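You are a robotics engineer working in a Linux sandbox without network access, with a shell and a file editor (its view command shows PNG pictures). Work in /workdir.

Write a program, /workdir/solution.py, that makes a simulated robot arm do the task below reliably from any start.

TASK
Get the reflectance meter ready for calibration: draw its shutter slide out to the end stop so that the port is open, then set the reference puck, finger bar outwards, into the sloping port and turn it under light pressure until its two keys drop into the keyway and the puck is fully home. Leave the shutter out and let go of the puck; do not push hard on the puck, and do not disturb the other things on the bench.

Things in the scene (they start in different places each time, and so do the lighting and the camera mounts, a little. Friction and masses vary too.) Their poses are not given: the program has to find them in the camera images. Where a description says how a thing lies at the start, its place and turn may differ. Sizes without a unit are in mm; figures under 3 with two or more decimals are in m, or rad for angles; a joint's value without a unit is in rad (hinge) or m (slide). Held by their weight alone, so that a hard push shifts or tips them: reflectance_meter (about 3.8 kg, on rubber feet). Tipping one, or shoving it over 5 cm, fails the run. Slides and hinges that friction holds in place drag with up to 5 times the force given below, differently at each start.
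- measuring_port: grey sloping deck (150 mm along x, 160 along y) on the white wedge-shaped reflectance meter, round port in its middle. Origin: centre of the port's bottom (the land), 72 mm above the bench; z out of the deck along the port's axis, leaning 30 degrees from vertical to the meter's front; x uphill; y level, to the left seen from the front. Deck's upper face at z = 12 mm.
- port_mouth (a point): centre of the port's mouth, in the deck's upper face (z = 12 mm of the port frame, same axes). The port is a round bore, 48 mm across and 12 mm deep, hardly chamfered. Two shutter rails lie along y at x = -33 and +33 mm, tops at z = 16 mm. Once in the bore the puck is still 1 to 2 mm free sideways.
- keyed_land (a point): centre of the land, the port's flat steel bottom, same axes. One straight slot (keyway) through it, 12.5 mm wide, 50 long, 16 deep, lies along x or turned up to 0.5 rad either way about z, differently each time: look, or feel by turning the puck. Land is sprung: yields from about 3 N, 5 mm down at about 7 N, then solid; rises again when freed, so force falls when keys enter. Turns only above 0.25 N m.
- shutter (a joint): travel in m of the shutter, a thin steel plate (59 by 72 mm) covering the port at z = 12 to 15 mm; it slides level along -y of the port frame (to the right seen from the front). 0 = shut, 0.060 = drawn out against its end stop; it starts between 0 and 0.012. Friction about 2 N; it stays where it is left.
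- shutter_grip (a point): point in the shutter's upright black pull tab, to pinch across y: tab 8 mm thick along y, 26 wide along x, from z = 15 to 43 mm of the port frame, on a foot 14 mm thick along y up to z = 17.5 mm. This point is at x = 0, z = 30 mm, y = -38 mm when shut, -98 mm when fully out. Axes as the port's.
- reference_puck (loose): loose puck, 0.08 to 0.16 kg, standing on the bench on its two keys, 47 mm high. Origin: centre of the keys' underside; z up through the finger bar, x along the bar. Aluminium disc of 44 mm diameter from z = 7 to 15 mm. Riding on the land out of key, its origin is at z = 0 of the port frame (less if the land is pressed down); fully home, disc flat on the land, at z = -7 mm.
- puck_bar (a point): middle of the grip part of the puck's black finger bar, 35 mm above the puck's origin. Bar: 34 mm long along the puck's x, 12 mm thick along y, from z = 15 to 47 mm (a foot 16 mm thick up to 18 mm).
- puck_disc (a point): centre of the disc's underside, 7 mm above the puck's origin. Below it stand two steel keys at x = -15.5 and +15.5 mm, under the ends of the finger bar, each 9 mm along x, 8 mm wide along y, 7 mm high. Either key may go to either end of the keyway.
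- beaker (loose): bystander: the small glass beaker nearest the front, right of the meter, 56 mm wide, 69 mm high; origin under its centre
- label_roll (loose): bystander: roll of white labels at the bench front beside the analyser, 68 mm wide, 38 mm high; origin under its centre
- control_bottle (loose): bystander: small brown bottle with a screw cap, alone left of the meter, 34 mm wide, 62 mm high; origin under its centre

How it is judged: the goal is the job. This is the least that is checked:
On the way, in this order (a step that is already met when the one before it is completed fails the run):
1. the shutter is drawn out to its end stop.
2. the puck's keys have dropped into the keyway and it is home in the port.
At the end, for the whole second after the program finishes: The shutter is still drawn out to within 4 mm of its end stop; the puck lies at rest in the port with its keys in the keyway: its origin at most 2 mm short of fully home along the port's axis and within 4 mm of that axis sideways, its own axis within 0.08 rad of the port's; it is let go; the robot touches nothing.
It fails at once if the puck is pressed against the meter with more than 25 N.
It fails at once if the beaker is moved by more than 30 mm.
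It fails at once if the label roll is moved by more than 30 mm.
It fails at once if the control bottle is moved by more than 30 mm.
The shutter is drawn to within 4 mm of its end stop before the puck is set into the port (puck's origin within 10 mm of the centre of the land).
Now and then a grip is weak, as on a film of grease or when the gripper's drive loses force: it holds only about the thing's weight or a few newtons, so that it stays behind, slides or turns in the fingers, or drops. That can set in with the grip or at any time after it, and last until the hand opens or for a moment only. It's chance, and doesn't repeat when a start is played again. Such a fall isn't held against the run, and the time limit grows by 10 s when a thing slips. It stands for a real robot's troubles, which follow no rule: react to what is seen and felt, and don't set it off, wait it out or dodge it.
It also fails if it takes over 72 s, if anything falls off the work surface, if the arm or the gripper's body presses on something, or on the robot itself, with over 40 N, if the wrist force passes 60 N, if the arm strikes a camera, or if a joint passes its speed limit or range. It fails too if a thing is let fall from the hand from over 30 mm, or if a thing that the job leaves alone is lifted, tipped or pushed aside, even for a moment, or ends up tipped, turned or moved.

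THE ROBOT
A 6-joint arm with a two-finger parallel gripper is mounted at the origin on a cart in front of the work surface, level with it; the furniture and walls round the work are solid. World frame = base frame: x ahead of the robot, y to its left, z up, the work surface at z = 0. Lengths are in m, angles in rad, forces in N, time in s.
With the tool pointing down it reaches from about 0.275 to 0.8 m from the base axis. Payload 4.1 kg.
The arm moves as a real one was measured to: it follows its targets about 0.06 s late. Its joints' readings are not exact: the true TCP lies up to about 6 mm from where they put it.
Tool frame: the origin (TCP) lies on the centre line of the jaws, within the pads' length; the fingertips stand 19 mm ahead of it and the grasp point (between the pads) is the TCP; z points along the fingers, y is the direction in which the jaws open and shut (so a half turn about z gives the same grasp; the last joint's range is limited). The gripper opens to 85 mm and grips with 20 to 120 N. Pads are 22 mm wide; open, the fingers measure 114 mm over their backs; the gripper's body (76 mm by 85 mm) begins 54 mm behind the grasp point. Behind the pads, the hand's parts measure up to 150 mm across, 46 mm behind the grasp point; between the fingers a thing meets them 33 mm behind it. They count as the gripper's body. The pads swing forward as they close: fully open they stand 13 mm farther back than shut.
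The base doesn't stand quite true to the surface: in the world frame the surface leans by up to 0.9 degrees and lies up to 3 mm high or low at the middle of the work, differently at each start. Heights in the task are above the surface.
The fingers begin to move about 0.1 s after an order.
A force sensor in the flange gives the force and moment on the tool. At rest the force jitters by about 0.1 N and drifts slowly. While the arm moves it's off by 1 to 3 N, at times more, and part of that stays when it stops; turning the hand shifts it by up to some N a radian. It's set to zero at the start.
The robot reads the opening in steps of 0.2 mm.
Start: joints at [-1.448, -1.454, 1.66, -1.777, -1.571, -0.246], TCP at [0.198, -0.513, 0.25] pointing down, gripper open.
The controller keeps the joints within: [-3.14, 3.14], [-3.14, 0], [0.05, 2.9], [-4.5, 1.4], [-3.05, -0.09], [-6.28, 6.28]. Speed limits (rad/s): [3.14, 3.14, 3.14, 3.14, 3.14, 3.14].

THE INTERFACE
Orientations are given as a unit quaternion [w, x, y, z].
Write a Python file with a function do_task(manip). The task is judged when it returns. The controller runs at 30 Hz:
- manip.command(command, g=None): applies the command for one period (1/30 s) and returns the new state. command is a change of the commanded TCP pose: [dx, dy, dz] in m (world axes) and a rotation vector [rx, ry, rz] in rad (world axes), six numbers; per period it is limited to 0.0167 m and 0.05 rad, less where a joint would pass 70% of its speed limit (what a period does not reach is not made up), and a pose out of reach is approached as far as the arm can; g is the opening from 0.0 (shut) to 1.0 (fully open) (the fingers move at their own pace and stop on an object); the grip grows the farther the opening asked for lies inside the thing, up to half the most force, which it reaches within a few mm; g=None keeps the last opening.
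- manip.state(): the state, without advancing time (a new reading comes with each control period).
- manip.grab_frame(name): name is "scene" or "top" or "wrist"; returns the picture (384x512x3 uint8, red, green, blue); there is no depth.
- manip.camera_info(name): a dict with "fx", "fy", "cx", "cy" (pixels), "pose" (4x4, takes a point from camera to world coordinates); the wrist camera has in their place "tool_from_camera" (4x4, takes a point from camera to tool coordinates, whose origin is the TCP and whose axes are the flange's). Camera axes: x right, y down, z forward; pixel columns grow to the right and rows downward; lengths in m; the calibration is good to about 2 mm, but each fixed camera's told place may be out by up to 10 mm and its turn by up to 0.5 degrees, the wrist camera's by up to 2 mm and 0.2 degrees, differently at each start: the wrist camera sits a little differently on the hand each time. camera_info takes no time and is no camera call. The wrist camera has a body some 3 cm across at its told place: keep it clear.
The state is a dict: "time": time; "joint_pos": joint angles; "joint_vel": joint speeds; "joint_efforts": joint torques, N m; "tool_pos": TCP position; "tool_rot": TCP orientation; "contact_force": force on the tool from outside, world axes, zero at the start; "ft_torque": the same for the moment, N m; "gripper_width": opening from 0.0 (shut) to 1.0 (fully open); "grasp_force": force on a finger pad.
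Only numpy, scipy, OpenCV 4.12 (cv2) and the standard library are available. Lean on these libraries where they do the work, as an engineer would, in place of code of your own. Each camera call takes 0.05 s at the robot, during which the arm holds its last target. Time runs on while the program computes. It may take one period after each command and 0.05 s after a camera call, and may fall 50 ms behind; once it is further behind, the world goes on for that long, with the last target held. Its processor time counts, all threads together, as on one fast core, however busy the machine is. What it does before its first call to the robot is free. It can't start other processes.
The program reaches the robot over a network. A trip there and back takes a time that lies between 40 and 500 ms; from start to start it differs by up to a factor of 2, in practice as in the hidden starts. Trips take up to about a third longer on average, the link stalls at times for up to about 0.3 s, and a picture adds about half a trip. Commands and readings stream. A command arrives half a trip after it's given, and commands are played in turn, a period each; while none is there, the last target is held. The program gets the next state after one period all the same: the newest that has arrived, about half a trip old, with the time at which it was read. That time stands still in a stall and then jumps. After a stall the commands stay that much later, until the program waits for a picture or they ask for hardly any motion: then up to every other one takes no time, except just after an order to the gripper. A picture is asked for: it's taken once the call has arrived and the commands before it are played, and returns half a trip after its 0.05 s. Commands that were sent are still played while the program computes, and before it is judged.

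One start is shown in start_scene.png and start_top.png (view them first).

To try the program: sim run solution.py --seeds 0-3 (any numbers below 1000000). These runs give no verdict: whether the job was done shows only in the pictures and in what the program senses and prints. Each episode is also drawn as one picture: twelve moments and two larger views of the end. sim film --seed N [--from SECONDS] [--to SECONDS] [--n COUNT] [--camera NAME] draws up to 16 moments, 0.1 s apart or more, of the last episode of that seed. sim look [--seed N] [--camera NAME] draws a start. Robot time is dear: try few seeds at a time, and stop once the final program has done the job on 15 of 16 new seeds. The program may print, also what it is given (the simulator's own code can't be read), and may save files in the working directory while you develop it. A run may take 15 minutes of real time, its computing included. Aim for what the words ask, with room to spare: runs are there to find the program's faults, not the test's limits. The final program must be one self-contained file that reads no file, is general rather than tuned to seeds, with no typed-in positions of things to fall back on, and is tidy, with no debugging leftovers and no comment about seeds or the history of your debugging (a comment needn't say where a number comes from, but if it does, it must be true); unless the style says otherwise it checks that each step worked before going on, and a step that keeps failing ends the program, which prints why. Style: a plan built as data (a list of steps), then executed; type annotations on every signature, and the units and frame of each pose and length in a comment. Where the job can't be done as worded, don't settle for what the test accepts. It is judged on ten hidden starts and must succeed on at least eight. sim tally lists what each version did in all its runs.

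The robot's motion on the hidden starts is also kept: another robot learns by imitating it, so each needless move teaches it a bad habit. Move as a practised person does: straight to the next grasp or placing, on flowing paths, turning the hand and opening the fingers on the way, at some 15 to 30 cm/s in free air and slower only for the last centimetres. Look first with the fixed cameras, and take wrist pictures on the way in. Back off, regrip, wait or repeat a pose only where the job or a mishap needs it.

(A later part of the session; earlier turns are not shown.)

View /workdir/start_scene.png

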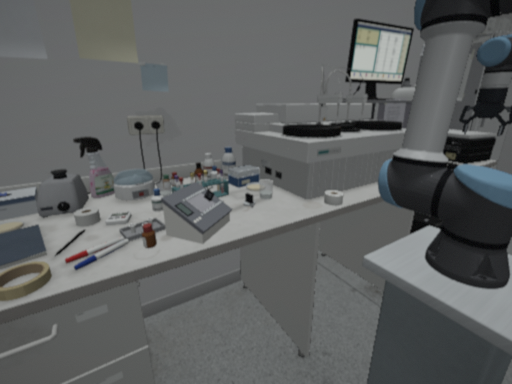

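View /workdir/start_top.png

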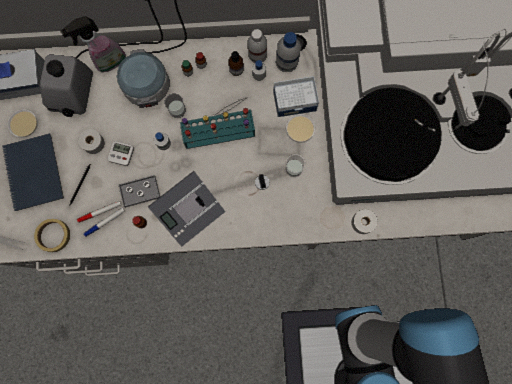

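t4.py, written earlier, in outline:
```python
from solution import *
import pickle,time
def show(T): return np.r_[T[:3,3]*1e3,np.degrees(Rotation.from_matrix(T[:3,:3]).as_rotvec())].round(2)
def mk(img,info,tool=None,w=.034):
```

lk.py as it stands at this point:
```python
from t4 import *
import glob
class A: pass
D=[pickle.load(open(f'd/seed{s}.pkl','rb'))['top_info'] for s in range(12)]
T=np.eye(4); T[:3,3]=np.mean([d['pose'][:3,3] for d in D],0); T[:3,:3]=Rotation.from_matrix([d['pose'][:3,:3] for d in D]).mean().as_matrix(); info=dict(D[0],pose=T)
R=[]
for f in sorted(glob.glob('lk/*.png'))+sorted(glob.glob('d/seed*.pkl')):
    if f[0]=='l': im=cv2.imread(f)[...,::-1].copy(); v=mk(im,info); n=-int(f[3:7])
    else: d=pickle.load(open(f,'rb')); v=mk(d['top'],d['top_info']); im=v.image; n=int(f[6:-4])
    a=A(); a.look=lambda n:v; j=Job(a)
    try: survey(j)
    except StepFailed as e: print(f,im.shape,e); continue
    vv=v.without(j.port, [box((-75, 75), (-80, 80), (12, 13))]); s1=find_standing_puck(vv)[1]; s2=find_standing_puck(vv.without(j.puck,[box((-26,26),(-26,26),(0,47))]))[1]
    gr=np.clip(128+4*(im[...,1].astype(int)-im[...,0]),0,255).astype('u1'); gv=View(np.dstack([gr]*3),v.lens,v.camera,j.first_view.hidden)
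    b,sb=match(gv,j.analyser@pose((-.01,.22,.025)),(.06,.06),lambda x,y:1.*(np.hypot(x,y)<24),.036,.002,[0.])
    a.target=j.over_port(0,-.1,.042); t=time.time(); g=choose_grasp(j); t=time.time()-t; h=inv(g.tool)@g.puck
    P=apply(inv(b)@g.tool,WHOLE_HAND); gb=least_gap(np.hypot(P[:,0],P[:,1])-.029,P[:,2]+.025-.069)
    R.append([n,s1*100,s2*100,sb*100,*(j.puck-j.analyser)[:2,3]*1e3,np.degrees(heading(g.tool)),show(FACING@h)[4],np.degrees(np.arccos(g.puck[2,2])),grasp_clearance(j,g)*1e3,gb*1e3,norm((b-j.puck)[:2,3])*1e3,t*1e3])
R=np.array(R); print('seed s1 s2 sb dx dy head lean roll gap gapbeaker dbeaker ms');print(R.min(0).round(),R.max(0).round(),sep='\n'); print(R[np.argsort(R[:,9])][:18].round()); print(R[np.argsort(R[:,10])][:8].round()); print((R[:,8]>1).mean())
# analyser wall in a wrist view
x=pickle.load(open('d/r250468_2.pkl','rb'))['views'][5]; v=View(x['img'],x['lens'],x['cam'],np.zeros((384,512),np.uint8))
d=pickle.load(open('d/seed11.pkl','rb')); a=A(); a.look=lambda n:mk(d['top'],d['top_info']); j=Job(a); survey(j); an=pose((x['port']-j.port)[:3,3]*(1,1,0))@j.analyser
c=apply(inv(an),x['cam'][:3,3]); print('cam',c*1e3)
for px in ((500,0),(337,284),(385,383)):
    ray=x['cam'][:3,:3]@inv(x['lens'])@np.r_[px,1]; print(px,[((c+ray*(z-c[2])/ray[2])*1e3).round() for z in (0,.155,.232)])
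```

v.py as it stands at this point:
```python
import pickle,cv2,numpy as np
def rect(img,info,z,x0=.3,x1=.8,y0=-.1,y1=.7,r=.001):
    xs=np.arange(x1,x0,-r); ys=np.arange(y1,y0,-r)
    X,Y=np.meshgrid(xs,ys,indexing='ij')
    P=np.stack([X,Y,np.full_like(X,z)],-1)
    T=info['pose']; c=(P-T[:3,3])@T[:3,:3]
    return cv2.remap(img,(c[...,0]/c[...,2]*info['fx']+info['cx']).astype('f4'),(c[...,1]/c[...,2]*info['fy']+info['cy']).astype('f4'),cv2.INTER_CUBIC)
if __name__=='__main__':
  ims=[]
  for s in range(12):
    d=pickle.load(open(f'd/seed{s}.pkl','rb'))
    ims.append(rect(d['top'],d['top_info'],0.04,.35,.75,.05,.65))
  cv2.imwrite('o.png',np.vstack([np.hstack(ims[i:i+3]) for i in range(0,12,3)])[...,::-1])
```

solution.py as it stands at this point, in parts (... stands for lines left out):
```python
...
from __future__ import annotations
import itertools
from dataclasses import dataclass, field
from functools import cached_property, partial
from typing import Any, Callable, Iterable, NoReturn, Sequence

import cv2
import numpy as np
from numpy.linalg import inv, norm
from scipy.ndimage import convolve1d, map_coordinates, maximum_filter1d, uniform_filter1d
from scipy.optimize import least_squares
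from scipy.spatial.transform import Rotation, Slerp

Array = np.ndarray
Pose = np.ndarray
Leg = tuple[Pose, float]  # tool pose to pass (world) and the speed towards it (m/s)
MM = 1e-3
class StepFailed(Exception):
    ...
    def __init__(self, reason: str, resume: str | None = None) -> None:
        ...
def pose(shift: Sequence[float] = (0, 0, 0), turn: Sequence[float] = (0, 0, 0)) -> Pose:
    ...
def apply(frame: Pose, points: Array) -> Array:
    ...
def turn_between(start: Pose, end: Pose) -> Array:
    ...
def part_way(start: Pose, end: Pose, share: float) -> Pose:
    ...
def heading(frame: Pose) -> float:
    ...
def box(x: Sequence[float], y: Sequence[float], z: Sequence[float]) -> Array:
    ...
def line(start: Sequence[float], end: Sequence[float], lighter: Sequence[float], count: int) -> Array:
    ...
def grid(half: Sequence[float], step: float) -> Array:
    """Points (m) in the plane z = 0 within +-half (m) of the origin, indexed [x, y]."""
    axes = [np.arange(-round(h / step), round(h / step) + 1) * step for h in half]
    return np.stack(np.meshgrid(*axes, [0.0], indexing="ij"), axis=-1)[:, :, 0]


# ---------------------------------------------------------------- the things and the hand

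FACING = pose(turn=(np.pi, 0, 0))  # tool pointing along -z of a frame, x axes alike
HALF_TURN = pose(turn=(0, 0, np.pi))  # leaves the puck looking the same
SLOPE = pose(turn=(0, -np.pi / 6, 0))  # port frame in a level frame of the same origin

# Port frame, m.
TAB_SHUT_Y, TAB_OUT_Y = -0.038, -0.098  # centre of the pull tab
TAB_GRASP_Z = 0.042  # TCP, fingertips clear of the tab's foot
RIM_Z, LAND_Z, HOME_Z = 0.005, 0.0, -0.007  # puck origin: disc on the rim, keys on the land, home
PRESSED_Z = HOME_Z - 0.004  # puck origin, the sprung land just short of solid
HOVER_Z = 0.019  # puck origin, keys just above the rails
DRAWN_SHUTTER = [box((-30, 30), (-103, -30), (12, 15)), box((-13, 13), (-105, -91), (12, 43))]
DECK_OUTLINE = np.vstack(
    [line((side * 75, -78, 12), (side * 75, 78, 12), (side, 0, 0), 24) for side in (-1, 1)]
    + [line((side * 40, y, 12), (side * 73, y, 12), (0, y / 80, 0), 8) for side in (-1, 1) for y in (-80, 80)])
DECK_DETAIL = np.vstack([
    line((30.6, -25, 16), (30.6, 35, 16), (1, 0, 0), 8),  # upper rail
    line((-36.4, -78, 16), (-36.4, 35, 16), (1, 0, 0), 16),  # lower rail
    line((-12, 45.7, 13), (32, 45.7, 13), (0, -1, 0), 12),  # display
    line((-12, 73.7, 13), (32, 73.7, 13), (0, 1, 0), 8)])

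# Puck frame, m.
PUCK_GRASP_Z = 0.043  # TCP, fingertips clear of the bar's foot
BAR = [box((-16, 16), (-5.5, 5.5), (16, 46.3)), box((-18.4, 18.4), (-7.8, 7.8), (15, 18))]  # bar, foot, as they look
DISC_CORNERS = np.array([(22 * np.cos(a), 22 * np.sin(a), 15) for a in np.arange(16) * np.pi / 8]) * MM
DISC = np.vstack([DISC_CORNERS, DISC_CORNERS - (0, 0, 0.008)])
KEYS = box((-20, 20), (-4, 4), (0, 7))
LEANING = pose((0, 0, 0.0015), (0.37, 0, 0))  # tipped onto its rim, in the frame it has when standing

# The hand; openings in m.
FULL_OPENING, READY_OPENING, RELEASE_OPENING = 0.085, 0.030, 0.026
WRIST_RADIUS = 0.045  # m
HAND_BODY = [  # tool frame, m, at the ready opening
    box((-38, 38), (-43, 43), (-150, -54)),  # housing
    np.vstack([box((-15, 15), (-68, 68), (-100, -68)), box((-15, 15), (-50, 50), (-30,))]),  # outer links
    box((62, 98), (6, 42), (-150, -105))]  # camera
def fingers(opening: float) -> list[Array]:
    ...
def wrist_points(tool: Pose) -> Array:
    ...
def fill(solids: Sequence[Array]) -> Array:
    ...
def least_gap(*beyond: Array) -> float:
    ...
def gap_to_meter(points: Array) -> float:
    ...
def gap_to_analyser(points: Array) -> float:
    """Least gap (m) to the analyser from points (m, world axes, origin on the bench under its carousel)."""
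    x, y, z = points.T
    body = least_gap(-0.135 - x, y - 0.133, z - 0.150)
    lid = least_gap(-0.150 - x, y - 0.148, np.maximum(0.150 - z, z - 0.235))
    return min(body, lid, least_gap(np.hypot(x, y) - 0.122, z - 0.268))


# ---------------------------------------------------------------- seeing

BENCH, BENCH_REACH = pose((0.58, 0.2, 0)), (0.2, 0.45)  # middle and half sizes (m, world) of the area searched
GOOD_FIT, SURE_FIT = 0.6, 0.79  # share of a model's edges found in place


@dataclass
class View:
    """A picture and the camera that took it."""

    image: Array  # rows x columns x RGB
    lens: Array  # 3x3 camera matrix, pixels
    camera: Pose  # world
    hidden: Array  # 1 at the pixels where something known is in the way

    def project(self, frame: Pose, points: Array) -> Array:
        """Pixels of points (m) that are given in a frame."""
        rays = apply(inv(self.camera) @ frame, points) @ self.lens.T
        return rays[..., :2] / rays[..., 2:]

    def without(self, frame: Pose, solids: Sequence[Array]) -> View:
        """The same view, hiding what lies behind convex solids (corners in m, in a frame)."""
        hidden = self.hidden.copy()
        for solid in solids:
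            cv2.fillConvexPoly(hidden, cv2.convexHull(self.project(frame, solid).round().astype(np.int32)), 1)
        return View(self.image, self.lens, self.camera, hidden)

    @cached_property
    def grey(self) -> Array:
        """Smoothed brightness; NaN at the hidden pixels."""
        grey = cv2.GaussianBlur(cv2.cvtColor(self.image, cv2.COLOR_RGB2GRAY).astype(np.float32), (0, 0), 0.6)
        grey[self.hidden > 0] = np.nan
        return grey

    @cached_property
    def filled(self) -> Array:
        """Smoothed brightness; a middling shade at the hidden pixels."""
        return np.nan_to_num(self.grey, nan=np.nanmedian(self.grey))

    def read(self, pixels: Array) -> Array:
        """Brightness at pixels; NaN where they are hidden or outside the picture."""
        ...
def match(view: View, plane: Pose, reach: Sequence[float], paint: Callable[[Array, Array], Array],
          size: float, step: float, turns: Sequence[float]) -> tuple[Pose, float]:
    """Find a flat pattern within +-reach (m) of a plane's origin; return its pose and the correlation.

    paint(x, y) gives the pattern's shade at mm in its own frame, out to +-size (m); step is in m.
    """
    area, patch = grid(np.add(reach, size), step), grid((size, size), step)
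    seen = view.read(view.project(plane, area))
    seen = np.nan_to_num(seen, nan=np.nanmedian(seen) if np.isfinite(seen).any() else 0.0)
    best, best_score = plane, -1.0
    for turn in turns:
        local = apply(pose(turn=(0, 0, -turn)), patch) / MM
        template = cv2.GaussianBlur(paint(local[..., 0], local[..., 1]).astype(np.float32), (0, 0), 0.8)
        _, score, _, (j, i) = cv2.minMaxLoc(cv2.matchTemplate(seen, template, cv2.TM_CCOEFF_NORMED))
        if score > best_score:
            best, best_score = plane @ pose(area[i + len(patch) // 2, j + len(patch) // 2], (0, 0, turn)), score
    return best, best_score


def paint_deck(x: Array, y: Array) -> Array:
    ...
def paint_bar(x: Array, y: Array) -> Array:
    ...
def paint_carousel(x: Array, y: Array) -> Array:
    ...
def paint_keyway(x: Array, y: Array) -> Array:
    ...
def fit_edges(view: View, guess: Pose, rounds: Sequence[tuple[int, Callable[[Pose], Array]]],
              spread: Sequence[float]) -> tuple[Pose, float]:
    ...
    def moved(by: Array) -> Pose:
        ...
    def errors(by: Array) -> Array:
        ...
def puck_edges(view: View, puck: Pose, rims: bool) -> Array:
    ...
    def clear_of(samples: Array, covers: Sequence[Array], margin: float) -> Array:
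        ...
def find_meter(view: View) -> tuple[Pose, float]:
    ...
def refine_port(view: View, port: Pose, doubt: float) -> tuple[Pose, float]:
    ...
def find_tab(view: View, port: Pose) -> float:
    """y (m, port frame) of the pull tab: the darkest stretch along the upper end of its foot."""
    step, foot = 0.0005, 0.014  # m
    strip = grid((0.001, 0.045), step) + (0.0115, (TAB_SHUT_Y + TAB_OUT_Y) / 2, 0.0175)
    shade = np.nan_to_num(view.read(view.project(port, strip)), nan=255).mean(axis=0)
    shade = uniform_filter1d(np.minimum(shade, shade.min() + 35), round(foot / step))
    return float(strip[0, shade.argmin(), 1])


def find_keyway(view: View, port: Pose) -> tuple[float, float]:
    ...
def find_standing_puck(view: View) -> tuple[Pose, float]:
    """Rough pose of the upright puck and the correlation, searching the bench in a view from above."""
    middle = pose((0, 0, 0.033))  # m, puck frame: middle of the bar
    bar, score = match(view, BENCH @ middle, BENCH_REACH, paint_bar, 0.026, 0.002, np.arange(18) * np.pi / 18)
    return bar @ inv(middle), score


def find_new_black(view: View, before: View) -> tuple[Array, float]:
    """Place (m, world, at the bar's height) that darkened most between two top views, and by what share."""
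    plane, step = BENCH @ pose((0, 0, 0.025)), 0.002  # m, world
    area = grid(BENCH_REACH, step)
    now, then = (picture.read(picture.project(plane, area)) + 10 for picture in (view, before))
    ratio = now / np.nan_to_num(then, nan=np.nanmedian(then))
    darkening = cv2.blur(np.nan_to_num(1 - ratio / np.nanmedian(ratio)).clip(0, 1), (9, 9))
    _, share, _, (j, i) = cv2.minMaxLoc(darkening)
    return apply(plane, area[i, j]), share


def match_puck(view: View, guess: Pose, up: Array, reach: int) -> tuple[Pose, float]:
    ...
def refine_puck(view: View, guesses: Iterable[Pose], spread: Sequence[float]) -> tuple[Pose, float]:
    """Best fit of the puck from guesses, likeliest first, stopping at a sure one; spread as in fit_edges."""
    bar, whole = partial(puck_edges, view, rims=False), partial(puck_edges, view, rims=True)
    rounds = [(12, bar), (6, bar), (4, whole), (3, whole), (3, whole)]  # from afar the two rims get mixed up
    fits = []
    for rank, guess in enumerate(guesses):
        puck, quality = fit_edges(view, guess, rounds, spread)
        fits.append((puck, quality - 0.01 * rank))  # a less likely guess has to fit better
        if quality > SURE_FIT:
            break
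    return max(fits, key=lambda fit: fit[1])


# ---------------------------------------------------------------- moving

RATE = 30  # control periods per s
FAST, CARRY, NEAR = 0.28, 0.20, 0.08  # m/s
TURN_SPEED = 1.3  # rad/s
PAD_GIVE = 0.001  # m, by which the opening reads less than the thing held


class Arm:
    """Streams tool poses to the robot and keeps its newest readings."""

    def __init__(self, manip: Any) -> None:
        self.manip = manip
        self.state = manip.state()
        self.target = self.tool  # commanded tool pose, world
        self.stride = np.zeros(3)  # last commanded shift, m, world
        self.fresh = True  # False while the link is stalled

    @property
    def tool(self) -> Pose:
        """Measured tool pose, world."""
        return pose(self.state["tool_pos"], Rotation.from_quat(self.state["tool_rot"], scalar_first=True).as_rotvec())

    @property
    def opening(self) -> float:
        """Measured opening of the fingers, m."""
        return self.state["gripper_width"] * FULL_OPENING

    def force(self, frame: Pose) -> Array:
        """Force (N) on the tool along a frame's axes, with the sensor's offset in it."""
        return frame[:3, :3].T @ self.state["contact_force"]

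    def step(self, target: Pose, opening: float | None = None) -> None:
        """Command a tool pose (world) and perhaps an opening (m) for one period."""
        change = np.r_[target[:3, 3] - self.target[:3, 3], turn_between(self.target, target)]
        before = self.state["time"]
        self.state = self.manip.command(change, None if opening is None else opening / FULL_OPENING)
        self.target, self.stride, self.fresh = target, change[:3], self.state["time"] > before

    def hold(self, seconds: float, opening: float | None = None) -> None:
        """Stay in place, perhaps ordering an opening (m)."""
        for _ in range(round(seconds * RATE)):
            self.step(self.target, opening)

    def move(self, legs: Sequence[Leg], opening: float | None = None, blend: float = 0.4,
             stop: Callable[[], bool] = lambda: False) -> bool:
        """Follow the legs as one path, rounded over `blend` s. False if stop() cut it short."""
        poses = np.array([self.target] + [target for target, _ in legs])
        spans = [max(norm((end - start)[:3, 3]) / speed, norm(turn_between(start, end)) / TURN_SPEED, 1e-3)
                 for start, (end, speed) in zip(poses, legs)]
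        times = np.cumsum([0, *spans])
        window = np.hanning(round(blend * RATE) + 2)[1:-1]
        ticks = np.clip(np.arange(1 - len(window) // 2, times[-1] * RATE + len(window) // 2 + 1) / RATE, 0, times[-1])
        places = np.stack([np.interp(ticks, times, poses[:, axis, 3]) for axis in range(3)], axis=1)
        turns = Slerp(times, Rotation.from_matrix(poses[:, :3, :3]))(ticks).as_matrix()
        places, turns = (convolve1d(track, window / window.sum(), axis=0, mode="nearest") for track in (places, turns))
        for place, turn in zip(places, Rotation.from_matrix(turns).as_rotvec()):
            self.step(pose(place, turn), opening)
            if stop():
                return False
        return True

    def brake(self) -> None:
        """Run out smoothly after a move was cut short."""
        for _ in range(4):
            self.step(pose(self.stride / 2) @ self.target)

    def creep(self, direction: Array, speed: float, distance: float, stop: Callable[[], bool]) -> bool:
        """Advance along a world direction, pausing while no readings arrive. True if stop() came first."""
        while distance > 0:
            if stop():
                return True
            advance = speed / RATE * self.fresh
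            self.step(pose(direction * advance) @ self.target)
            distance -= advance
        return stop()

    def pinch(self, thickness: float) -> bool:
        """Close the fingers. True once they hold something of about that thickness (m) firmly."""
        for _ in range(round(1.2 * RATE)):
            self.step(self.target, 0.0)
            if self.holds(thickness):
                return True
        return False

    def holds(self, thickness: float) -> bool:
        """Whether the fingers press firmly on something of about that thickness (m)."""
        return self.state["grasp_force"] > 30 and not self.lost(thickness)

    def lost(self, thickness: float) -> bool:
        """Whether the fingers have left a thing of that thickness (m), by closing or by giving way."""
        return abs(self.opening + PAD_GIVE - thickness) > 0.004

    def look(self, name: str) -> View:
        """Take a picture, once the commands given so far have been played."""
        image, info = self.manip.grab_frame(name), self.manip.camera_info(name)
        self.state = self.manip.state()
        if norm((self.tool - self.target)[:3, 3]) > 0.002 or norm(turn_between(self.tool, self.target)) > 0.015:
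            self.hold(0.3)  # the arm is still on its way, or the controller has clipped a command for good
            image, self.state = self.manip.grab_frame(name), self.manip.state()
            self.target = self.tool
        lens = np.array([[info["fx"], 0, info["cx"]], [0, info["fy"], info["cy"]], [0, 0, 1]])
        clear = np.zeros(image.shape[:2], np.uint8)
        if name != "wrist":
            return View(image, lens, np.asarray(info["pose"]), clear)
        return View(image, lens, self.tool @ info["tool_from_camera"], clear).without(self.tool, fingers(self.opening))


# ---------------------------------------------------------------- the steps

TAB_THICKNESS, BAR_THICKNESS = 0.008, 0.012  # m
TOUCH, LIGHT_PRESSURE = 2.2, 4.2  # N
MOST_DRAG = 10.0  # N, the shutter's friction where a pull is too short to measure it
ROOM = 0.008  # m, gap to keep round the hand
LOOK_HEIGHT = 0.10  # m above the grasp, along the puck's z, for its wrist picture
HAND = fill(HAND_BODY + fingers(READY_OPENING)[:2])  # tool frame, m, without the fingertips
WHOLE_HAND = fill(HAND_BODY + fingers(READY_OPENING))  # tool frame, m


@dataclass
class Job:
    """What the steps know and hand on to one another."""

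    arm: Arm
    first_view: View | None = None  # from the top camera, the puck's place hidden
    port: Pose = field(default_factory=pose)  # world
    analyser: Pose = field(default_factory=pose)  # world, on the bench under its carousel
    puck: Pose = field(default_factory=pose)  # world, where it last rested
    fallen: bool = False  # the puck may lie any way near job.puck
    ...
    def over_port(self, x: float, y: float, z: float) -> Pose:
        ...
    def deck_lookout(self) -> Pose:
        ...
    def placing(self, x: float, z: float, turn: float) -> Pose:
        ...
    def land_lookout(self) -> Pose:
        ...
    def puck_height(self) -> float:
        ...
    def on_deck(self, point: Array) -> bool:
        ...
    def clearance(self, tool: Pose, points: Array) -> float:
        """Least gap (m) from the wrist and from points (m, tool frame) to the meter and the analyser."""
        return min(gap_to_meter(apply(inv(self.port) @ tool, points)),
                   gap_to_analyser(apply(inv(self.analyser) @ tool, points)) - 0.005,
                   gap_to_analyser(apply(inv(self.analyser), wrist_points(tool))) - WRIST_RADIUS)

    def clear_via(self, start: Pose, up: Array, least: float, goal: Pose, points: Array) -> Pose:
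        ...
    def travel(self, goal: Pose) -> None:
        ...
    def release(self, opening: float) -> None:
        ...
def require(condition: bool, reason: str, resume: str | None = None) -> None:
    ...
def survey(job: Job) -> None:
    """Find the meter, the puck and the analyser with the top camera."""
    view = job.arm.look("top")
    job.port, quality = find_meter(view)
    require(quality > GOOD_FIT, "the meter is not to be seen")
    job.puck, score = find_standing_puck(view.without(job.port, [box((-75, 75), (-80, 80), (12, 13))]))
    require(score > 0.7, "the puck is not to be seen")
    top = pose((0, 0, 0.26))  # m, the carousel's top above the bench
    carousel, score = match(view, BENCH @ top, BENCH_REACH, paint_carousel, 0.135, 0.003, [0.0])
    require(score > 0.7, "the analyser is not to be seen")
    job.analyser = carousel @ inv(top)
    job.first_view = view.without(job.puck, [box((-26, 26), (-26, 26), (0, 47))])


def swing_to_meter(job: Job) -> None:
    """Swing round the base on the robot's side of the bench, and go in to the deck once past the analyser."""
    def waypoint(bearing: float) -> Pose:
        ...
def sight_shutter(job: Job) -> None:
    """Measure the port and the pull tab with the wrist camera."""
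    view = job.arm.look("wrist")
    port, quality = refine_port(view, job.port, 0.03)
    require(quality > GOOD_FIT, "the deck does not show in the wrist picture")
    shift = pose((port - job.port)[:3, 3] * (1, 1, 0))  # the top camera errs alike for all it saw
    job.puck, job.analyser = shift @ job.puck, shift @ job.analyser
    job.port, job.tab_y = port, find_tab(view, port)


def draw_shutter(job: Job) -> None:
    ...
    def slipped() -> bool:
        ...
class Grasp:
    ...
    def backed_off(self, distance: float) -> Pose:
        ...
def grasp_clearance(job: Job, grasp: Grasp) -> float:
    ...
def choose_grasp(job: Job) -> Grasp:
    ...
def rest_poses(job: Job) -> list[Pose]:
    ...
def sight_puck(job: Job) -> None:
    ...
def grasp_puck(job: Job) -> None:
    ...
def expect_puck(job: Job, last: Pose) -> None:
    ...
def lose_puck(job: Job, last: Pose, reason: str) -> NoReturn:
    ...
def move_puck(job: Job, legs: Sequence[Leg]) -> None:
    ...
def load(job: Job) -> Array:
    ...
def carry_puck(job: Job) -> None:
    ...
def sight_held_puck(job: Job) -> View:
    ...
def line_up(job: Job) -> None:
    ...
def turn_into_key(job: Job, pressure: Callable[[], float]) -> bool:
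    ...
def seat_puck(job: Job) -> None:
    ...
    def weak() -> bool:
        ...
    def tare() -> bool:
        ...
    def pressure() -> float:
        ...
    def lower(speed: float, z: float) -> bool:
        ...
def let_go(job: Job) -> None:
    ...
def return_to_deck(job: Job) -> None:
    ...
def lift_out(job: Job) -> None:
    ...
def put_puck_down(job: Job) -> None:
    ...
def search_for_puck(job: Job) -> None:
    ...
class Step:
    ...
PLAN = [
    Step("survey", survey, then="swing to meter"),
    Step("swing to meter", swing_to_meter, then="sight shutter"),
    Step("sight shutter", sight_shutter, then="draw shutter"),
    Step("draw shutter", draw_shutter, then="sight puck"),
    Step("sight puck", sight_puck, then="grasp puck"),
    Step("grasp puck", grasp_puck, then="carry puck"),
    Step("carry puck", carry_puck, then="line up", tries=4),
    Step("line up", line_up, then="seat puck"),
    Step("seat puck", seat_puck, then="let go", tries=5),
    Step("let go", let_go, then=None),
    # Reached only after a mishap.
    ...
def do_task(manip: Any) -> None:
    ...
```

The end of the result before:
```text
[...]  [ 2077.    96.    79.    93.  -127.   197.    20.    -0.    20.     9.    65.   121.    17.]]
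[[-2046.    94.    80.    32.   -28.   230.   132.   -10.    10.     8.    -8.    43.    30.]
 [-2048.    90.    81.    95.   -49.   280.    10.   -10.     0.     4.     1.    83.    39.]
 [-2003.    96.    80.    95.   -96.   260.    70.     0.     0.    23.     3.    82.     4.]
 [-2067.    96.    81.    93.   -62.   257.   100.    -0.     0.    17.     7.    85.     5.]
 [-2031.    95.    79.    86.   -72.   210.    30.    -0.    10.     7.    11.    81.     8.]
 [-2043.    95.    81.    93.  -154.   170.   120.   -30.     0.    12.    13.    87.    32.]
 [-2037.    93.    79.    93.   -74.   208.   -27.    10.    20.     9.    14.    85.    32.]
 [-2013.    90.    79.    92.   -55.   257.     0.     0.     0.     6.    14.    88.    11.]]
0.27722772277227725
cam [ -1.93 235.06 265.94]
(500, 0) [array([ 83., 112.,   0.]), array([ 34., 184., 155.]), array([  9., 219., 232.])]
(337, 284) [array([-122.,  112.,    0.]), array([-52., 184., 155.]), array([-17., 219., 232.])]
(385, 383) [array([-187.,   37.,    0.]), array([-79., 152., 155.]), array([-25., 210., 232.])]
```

```bash
cd /workdir; cat > t11.py <<'E'
from t4 import *
import glob
class A: pass
T=[]
for f in sorted(glob.glob('d/seed*.pkl')):
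    d=pickle.load(open(f,'rb')); v=mk(d['top'],d['top_info']); P,_=find_meter(v); vv=v.without(P,[box((-75,75),(-80,80),(12,13))]); col=[]
    for k in range(4):
        p,s=find_standing_puck(vv); uv=v.project(p@pose((0,0,.033)),grid((.04,.04),.001)).astype('f4'); im=cv2.remap(v.image,uv,None,cv2.INTER_CUBIC)
        cv2.putText(im,'%.2f'%s,(2,10),0,.4,(255,0,0)); col.append(im); vv=vv.without(p,[box((-26,26),(-26,26),(0,47))])
    T.append(np.vstack(col))
cv2.imwrite('o.png',np.hstack(T)[...,::-1])
E
python t11.py
```

View /workdir/o.png

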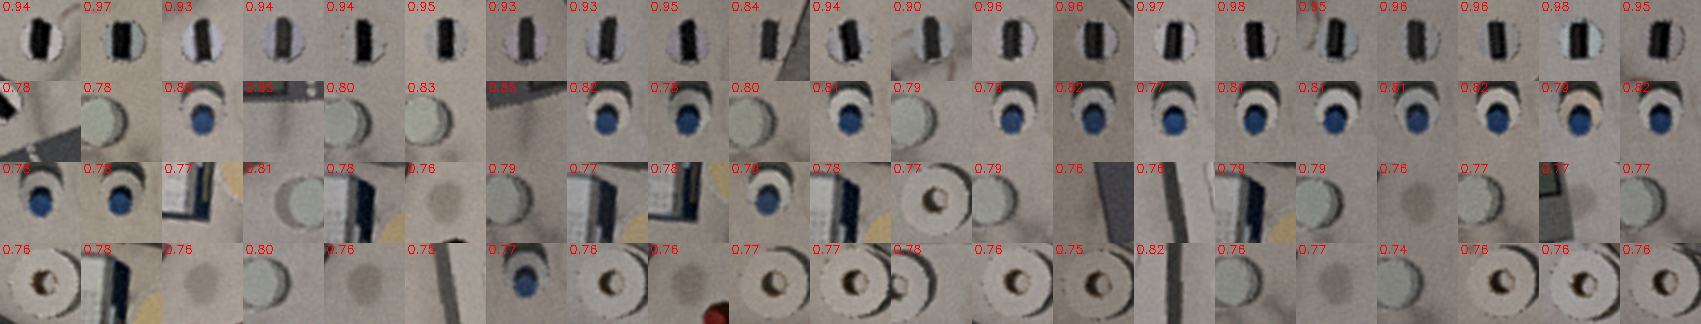

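```bash
cd /workdir; python - <<'E'
s=open('solution.py').read()
def r(a,b):
    global s
    assert s.count(a)==1,(a,s.count(a)); s=s.replace(a,b)
r('''    best, best_score = plane, -1.0
''','''    half = len(patch) // 2
    variance = (uniform_filter(seen ** 2, len(patch)) - uniform_filter(seen, len(patch)) ** 2).clip(0)
    contrast = np.sqrt(variance / (variance + 12 ** 2))[half:-half, half:-half]  # faint stains count for little
    best, best_score = plane, -1.0
''')
r("cv2.matchTemplate(seen, template, cv2.TM_CCOEFF_NORMED))","cv2.matchTemplate(seen, template, cv2.TM_CCOEFF_NORMED) * contrast)")
r("area[i + len(patch) // 2, j + len(patch) // 2]","area[i + half, j + half]")
r("maximum_filter1d, uniform_filter1d","maximum_filter1d, uniform_filter")
r("shade = uniform_filter1d(","shade = uniform_filter(")
r('''    @cached_property
    def grey(''','''    def shaded(self, shade: Array) -> View:
        """The same view, with another measure (0 to 255 for each pixel) in place of the brightness."""
        return View(np.dstack([shade.clip(0, 255).astype(np.uint8)] * 3), self.lens, self.camera, self.hidden)

    @cached_property
    def grey(''')
r('''    bar, score = match(view, BENCH @ middle''','''    view = view.shaded(view.image.max(axis=2))  # only black is dark in all colours
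    bar, score = match(view, BENCH @ middle''')
r('''def find_new_black''','''def find_beaker(view: View, near: Pose) -> Pose | None:
    """Frame (world) under the beaker, known by its greenish liquid, if it stands close to a frame on the bench."""
    liquid = pose((0, 0, 0.025))  # m above the bench
    view = view.shaded(128 + 4 * (view.image[..., 1].astype(int) - view.image[..., 0]))
    disc, score = match(view, near @ liquid, (0.13, 0.13), lambda x, y: np.hypot(x, y) < 24, 0.036, 0.002, [0.0])
    return disc @ inv(liquid) if score > 0.6 else None


def find_new_black''')
r('''# ---------------------------------------------------------------- seeing
''','''def gap_to_beaker(points: Array) -> float:
    """Least gap (m) to the beaker from points (m, in an upright frame on the bench under it)."""
    return least_gap(norm(points[:, :2], axis=1) - 0.028, points[:, 2] - 0.069)


# ---------------------------------------------------------------- seeing
''')
r("least_gap(-0.135 - x, y - 0.133, z - 0.150)","least_gap(-0.130 - x, y - 0.120, z - 0.150)")
r("    puck: Pose = field(default_factory=pose)  # world, where it last rested\n","    beaker: Pose | None = None  # world, on the bench under it, if it is near the puck\n    puck: Pose = field(default_factory=pose)  # world, where it last rested\n")
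r('''to the meter and the analyser."""
        return min(gap_to_meter(apply(inv(self.port) @ tool, points)),
                   gap_to_analyser(apply(inv(self.analyser) @ tool, points)) - 0.005,
                   gap_to_analyser(apply(inv(self.analyser), wrist_points(tool))) - WRIST_RADIUS)''','''to the things that may be in the way."""
        doubt = 0.005  # m, for what only the top camera has seen
        return min(gap_to_meter(apply(inv(self.port) @ tool, points)),
                   gap_to_analyser(apply(inv(self.analyser) @ tool, points)) - doubt,
                   gap_to_analyser(apply(inv(self.analyser), wrist_points(tool))) - WRIST_RADIUS,
                   np.inf if self.beaker is None else gap_to_beaker(apply(inv(self.beaker) @ tool, points)) - doubt)''')
r('''(0, 47))])


def swing''','''(0, 47))])
    job.beaker = find_beaker(job.first_view, job.puck)


def swing''')
r("Find the meter, the puck and the analyser with","Find the meter, the puck, and the analyser and beaker beside it, with")
r("    job.puck, job.analyser = shift @ job.puck, shift @ job.analyser\n","    job.puck, job.analyser = shift @ job.puck, shift @ job.analyser\n    job.beaker = None if job.beaker is None else shift @ job.beaker\n")
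r("box((-15, 15), (-50, 50), (-30,))]),  # outer links","box((-17, 17), (-50, 50), (-30,)),\n               box((-17, 17), (-32, 32), (-14,))]),  # links")
r("HAND = fill(HAND_BODY + fingers(READY_OPENING)[:2])","HAND = fill(HAND_BODY)")
r("WHOLE_HAND = fill(HAND_BODY + fingers(READY_OPENING))","WHOLE_HAND = fill(HAND_BODY + fingers(READY_OPENING)[2:])")
r('require(score > 0.7, "the puck is not','require(score > 0.6, "the puck is not')
open('solution.py','w').write(s)
s=open('lk.py').read()
a=s.index("    gr=np"); b=s.index("    a.target=")
s=s[:a]+"    b=j.beaker if j.beaker is not None else pose((2,0,0)); sb=j.beaker is not None\n"+s[b:]
s=s.replace("P[:,2]+.025-.069","P[:,2]-.069"); s=s[:s.index("# analyser wall")]
s+="print(np.sort(R[:,11]).round()[:70]); print(np.unique(R[:,7:9].round()+0,axis=0,return_counts=True))"
open('lk.py','w').write(s)
E
python lk.py
```

```text
seed s1 s2 sb dx dy head lean roll gap gapbeaker dbeaker ms
[-2079.    80.    70.     0.  -227.   102.  -179.   -30.     0.     4.    12.    83.     3.]
[2078.   94.   77.  100.  -18.  412.  171.   10.   20.   67. 1520. 1615.   74.]
[[ 2023.    89.    73.   100.   -74.   183.  -179.   -30.    20.     4.    31.    89.    74.]
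 [-2040.    92.    75.   100.  -125.   188.   -17.    10.    20.     5.    43.   119.    60.]
 [-2013.    87.    75.   100.   -55.   257.     0.     0.     0.     5.    13.    87.    12.]
 [   11.    91.    74.   100.   -91.   224.   140.     0.     0.     6.    34.    90.    23.]
 [ 2078.    91.    70.     0.  -196.   139.    50.     0.    20.     7.  1484.  1569.    17.]
 [-2031.    93.    75.     0.   -72.   210.    30.    -0.    10.     7.  1338.  1456.     8.]
 [ 2040.    92.    73.   100.  -128.   185.   167.   -20.    20.     7.    51.   118.    70.]
 [-2071.    92.    74.   100.  -159.   186.    56.   -20.    10.     7.    39.   122.    29.]
 [-2047.    92.    72.   100.  -141.   195.    10.    -0.    20.     8.    43.   103.    20.]
 [-2079.    91.    73.   100.   -85.   263.   -50.    -0.     0.     8.    32.    99.     5.]
 [-2067.    93.    72.   100.   -62.   257.   100.   -10.     0.     8.    12.    84.     8.]
 [-2048.    86.    70.   100.   -49.   280.  -170.   -20.     0.     8.    12.    83.    47.]
 [-2023.    89.    70.   100.   -70.   181.   171.   -30.    20.     8.    23.    87.    72.]
 [-2046.    92.    76.     0.   -28.   230.   132.   -10.    10.     8.  1339.  1426.    28.]
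 [  100.    90.    72.   100.  -155.   244.   -40.    10.     0.     9.    72.   122.     6.]
 [-2057.    91.    71.   100.   -67.   229.   -10.    10.     0.     9.    45.    94.     6.]
 [    5.    91.    71.     0.   -98.   341.   -40.     0.     0.     9.  1390.  1497.     5.]
 [-2043.    91.    70.   100.  -154.   170.   120.   -30.     0.     9.    19.    89.    38.]]
[[-2067.    93.    72.   100.   -62.   257.   100.   -10.     0.     8.    12.    84.     8.]
 [-2048.    86.    70.   100.   -49.   280.  -170.   -20.     0.     8.    12.    83.    47.]
 [-2013.    87.    75.   100.   -55.   257.     0.     0.     0.     5.    13.    87.    12.]
 [-2003.    92.    75.   100.   -96.   260.    70.    -0.    10.    10.    14.    83.     8.]
 [-2037.    89.    74.   100.   -74.   208.   -27.    10.    20.     9.    16.    85.    37.]
 [-2043.    91.    70.   100.  -154.   170.   120.   -30.     0.     9.    19.    89.    38.]
 [-2009.    93.    74.   100.   -93.   234.   100.    -0.     0.    15.    19.    85.     5.]
 [-2055.    85.    71.   100.   -24.   352.   159.   -30.    20.    10.    19.   122.    70.]]
0.2871287128712871
[  83.   83.   84.   85.   85.   86.   86.   87.   87.   87.   89.   89.   89.   90.   94.   94.   95.   98.   98.   99.  100.  102.  103.  103.  103.  114.  115.  116.  118.  119.  120.  120.  120.
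  122.  122.  122.  124.  126.  130.  130.  133.  134.  136.  137.  137.  139.  145.  155.  156.  156. 1398. 1426. 1426. 1456. 1470. 1473. 1478. 1482. 1487. 1495. 1497. 1497. 1511. 1523. 1524. 1526.
 1543. 1545. 1545. 1546.]
(array([[-30.,   0.],
       [-30.,  10.],
       [-30.,  20.],
       [-20.,   0.],
       [-20.,  10.],
       [-20.,  20.],
       [-10.,   0.],
       [-10.,  10.],
       [  0.,   0.],
       [  0.,  10.],
       [  0.,  20.],
       [ 10.,   0.],
       [ 10.,  10.],
       [ 10.,  20.]]), array([ 4,  1,  5,  3,  1,  1,  2,  2, 60,  6,  7,  3,  1,  5]))
```

```bash
cd /workdir; sed -i 's/view.shaded(128 + 4 \*/view.shaded(128 + 6 */; s/require(score > 0.6, "the puck is not/require(score > 0.7, "the puck is not/' solution.py
python - <<'E'
from t4 import *
import solution as S
class A: pass
D=[pickle.load(open(f'd/seed{s}.pkl','rb'))['top_info'] for s in range(12)]
T=np.eye(4); T[:3,3]=np.mean([d['pose'][:3,3] for d in D],0); T[:3,:3]=Rotation.from_matrix([d['pose'][:3,:3] for d in D]).mean().as_matrix(); info=dict(D[0],pose=T)
m=S.match
def f(*a):
    r=m(*a); L.append(r); return r
S.match=f; ims=[]
for n in (2031,2046,2003):
    L=[]; v=mk(cv2.imread(f'lk/{n}.png')[...,::-1].copy(),info); a=A(); a.look=lambda n:v; j=Job(a); survey(j); print(L[-1][1],show(inv(j.puck)@L[-1][0]))
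    im=v.image[110:230,220:340]; g=(128+6*(im[...,1].astype(int)-im[...,0])).clip(0,255).astype('u1'); ims.append(np.vstack([im,np.dstack([g]*3)]))
cv2.imwrite('o.png',cv2.resize(np.hstack(ims),None,fx=3,fy=3)[...,::-1])
E
cat solution.py wrap.txt > dev.py; sim run dev.py --seeds 2023,2040,2078,2042 | grep -vE ' survey|printed|sight shutter|draw shutter' | cut -c1-190
```

View /workdir/o.png

```text
0.7026029825210571 [ 50. -62.  25.   0.   0.   0.]
0.3564441502094269 [130.  54.  25.   0.   0.   0.]
0.8232560157775879 [-28. -78.  25.   0.   0.   0.]
seed 2023: ran (22.22 s, 0.33 s of it while the program computed)
  peaks (forces smoothed over 0.04 s; joint_speed as a share of its limit): {'wrist_N': 14.62, 'joint_speed': 0.54}
      0.1 swing to meter  q[] dF [4.5 5.6 3.8] 
      8.0 sight puck      q[0.88] dF [5.5 2.9 1.5] puck [557.6  92.2   0.5   0.    0.  167.4] in port [-181.3 -208.6   15.8   35.4   13.8  131.9]
     11.1 grasp puck      q[] dF [10.9  2.9  8. ] 
     12.7 carry puck      q[] dF [6.7 2.2 9.8] 
     15.3 line up         q[0.77, 0.83, 0.97] dF [0.9 1.5 1.7] held [ 22.6   0.2 -41.2  -0.1 -28.9   0.2] key 0.24 puck [-0.4  0.1 19.   0.   0.1 13.7]
     16.5 seat puck       q[0.83, 0.76] dF [0.7 0.6 3.7] held [ 23.    0.2 -40.6  -0.  -29.2   0.2] key 0.24 puck [-0.2  0.  -8.2  0.   0.  13.7]
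    Seen: puck at [-2.   0.3 -6.9] mm in the port frame, shutter drawn 59.0 mm.
     19.6 let go          q[0.87] dF [2.  0.7 4. ] puck [590.6 357.4  70.    5.5 -30.6  44.1] in port [-2.   0.3 -6.9  0.1 -0.4 13.4]
    Done: the shutter is out and the puck is home.
    rec r253749_0
seed 2040: ran (22.83 s, 0.27 s of it while the program computed)
  peaks (forces smoothed over 0.04 s; joint_speed as a share of its limit): {'wrist_N': 14.04, 'joint_speed': 0.55}
      0.2 swing to meter  q[] dF [3.  3.1 2.5] 
      8.1 sight puck      q[0.93] dF [ 3.7 15.3  5.5] puck [501.   95.7  -1.9   0.1   0.3 164.5] in port [-140.6 -241.    -3.8   35.9   13.5  133.2]
     11.1 grasp puck      q[] dF [2.1 1.2 2. ] 
     12.8 carry puck      q[] dF [3.  2.4 4.4] 
     15.4 line up         q[0.89, 0.99] dF [1.4 1.6 1.4] held [ 21.7   1.3 -41.5  -0.  -29.5  -0. ] key 0.14 puck [-0.3  0.1 20.5  0.   0.   8. ]
     16.5 seat puck       q[0.79, 0.78] dF [1.1 0.6 3.2] held [ 21.8   1.2 -41.3  -0.1 -29.3   0. ] key 0.14 puck [-0.1  0.  -8.2  0.   0.   8. ]
    Seen: puck at [-2.3  0.1 -7. ] mm in the port frame, shutter drawn 59.0 mm.
     20.1 let go          q[0.88] dF [2.  1.1 4.6] puck [497.2 365.8  62.9   5.1 -29.9  35. ] in port [-2.3  0.1 -7.   0.1 -0.2  8.1]
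    Done: the shutter is out and the puck is home.
    rec r279947_0
seed 2078: ran (21.01 s, 0.26 s of it while the program computed)
  peaks (forces smoothed over 0.04 s; joint_speed as a share of its limit): {'wrist_N': 20.21, 'joint_speed': 0.39}
      0.2 swing to meter  q[] dF [4.6 2.2 3.7] 
      8.0 sight puck      q[0.98] dF [ 3.5 18.1  5.2] puck [429.7  46.5  -2.9  -0.1  -0.1  51.8] in port [-237.9 -149.9   51.2    3.1   29.9    9.2]
     10.5 grasp puck      q[] dF [13.3  6.9 25.3] 
     12.1 carry puck      q[] dF [ 9.   4.1 13.7] 
     13.9 line up         q[0.89, 1.0] dF [1.  0.7 1.6] held [ -7.9   0.7 -47.2   0.   10.6  -0.1] key 0.04 puck [-0.3  0.1 20.   0.   0.   2.3]
     14.9 seat puck       q[0.87, 0.99] dF [0.6 0.7 3.3] held [ -8.9   1.  -49.2   0.   11.2  -0.2] key 0.04 puck [-0.1  0.  -8.9  0.   0.   2.3]
    Seen: puck at [-2.3  0.4 -8. ] mm in the port frame, shutter drawn 60.0 mm.
     18.3 let go          q[0.87] dF [1.1 1.  4.3] puck [502.2 315.   61.5   9.4 -30.3  48.1] in port [-2.3  0.4 -8.   0.4 -0.5  6.7]
    Done: the shutter is out and the puck is home.
    rec r267430_0
seed 2042: ran (20.61 s, 0.28 s of it while the program computed)
  peaks (forces smoothed over 0.04 s; joint_speed as a share of its limit): {'wrist_N': 14.24, 'joint_speed': 0.52}
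      0.1 swing to meter  q[] dF [2.8 2.5 2.4] 
      8.0 sight puck      q[0.96] dF [2.  2.8 1.6] puck [404.7 127.2   0.3  -0.   -0.1 107.9] in port [-216.8 -125.4   39.8   22.4   23.7   82.2]
     10.1 grasp puck      q[] dF [3.5 1.2 1.3] 
     11.6 carry puck      q[] dF [2.6 3.1 3. ] 
     13.5 line up         q[0.27, 0.71, 0.78, 0.5, 0.79, 1.0] dF [1.3 1.  1.5] held [ -0.8   2.  -44.3   0.    0.   -0.1] key -0.24 puck [ -0.3  -0.   19.2  -0.    0.  -13.7]
     14.7 seat puck       q[0.95, 1.0] dF [0.9 0.8 3.6] held [ -0.9   2.1 -44.3   0.    0.5  -0.2] key -0.24 puck [ -0.1   0.   -8.6   0.    0.  -13.8]
    Seen: puck at [-2.3 -0.3 -7.7] mm in the port frame, shutter drawn 60.0 mm.
     17.9 let go          q[0.88] dF [1.8 0.9 3.7] puck [547.5 326.1  65.    9.4 -28.9  10.2] in port [ -2.3  -0.3  -7.7   0.1  -0.4 -13.5]
    Done: the shutter is out and the puck is home.
    rec r300355_0
seed 2023 drawn, picture: /workdir/pics/film_76_2023.png
seed 2040 drawn, picture: /workdir/pics/film_76_2040.png
seed 2042 drawn, picture: /workdir/pics/film_76_2042.png
seed 2078 drawn, picture: /workdir/pics/film_76_2078.png
4 run
```

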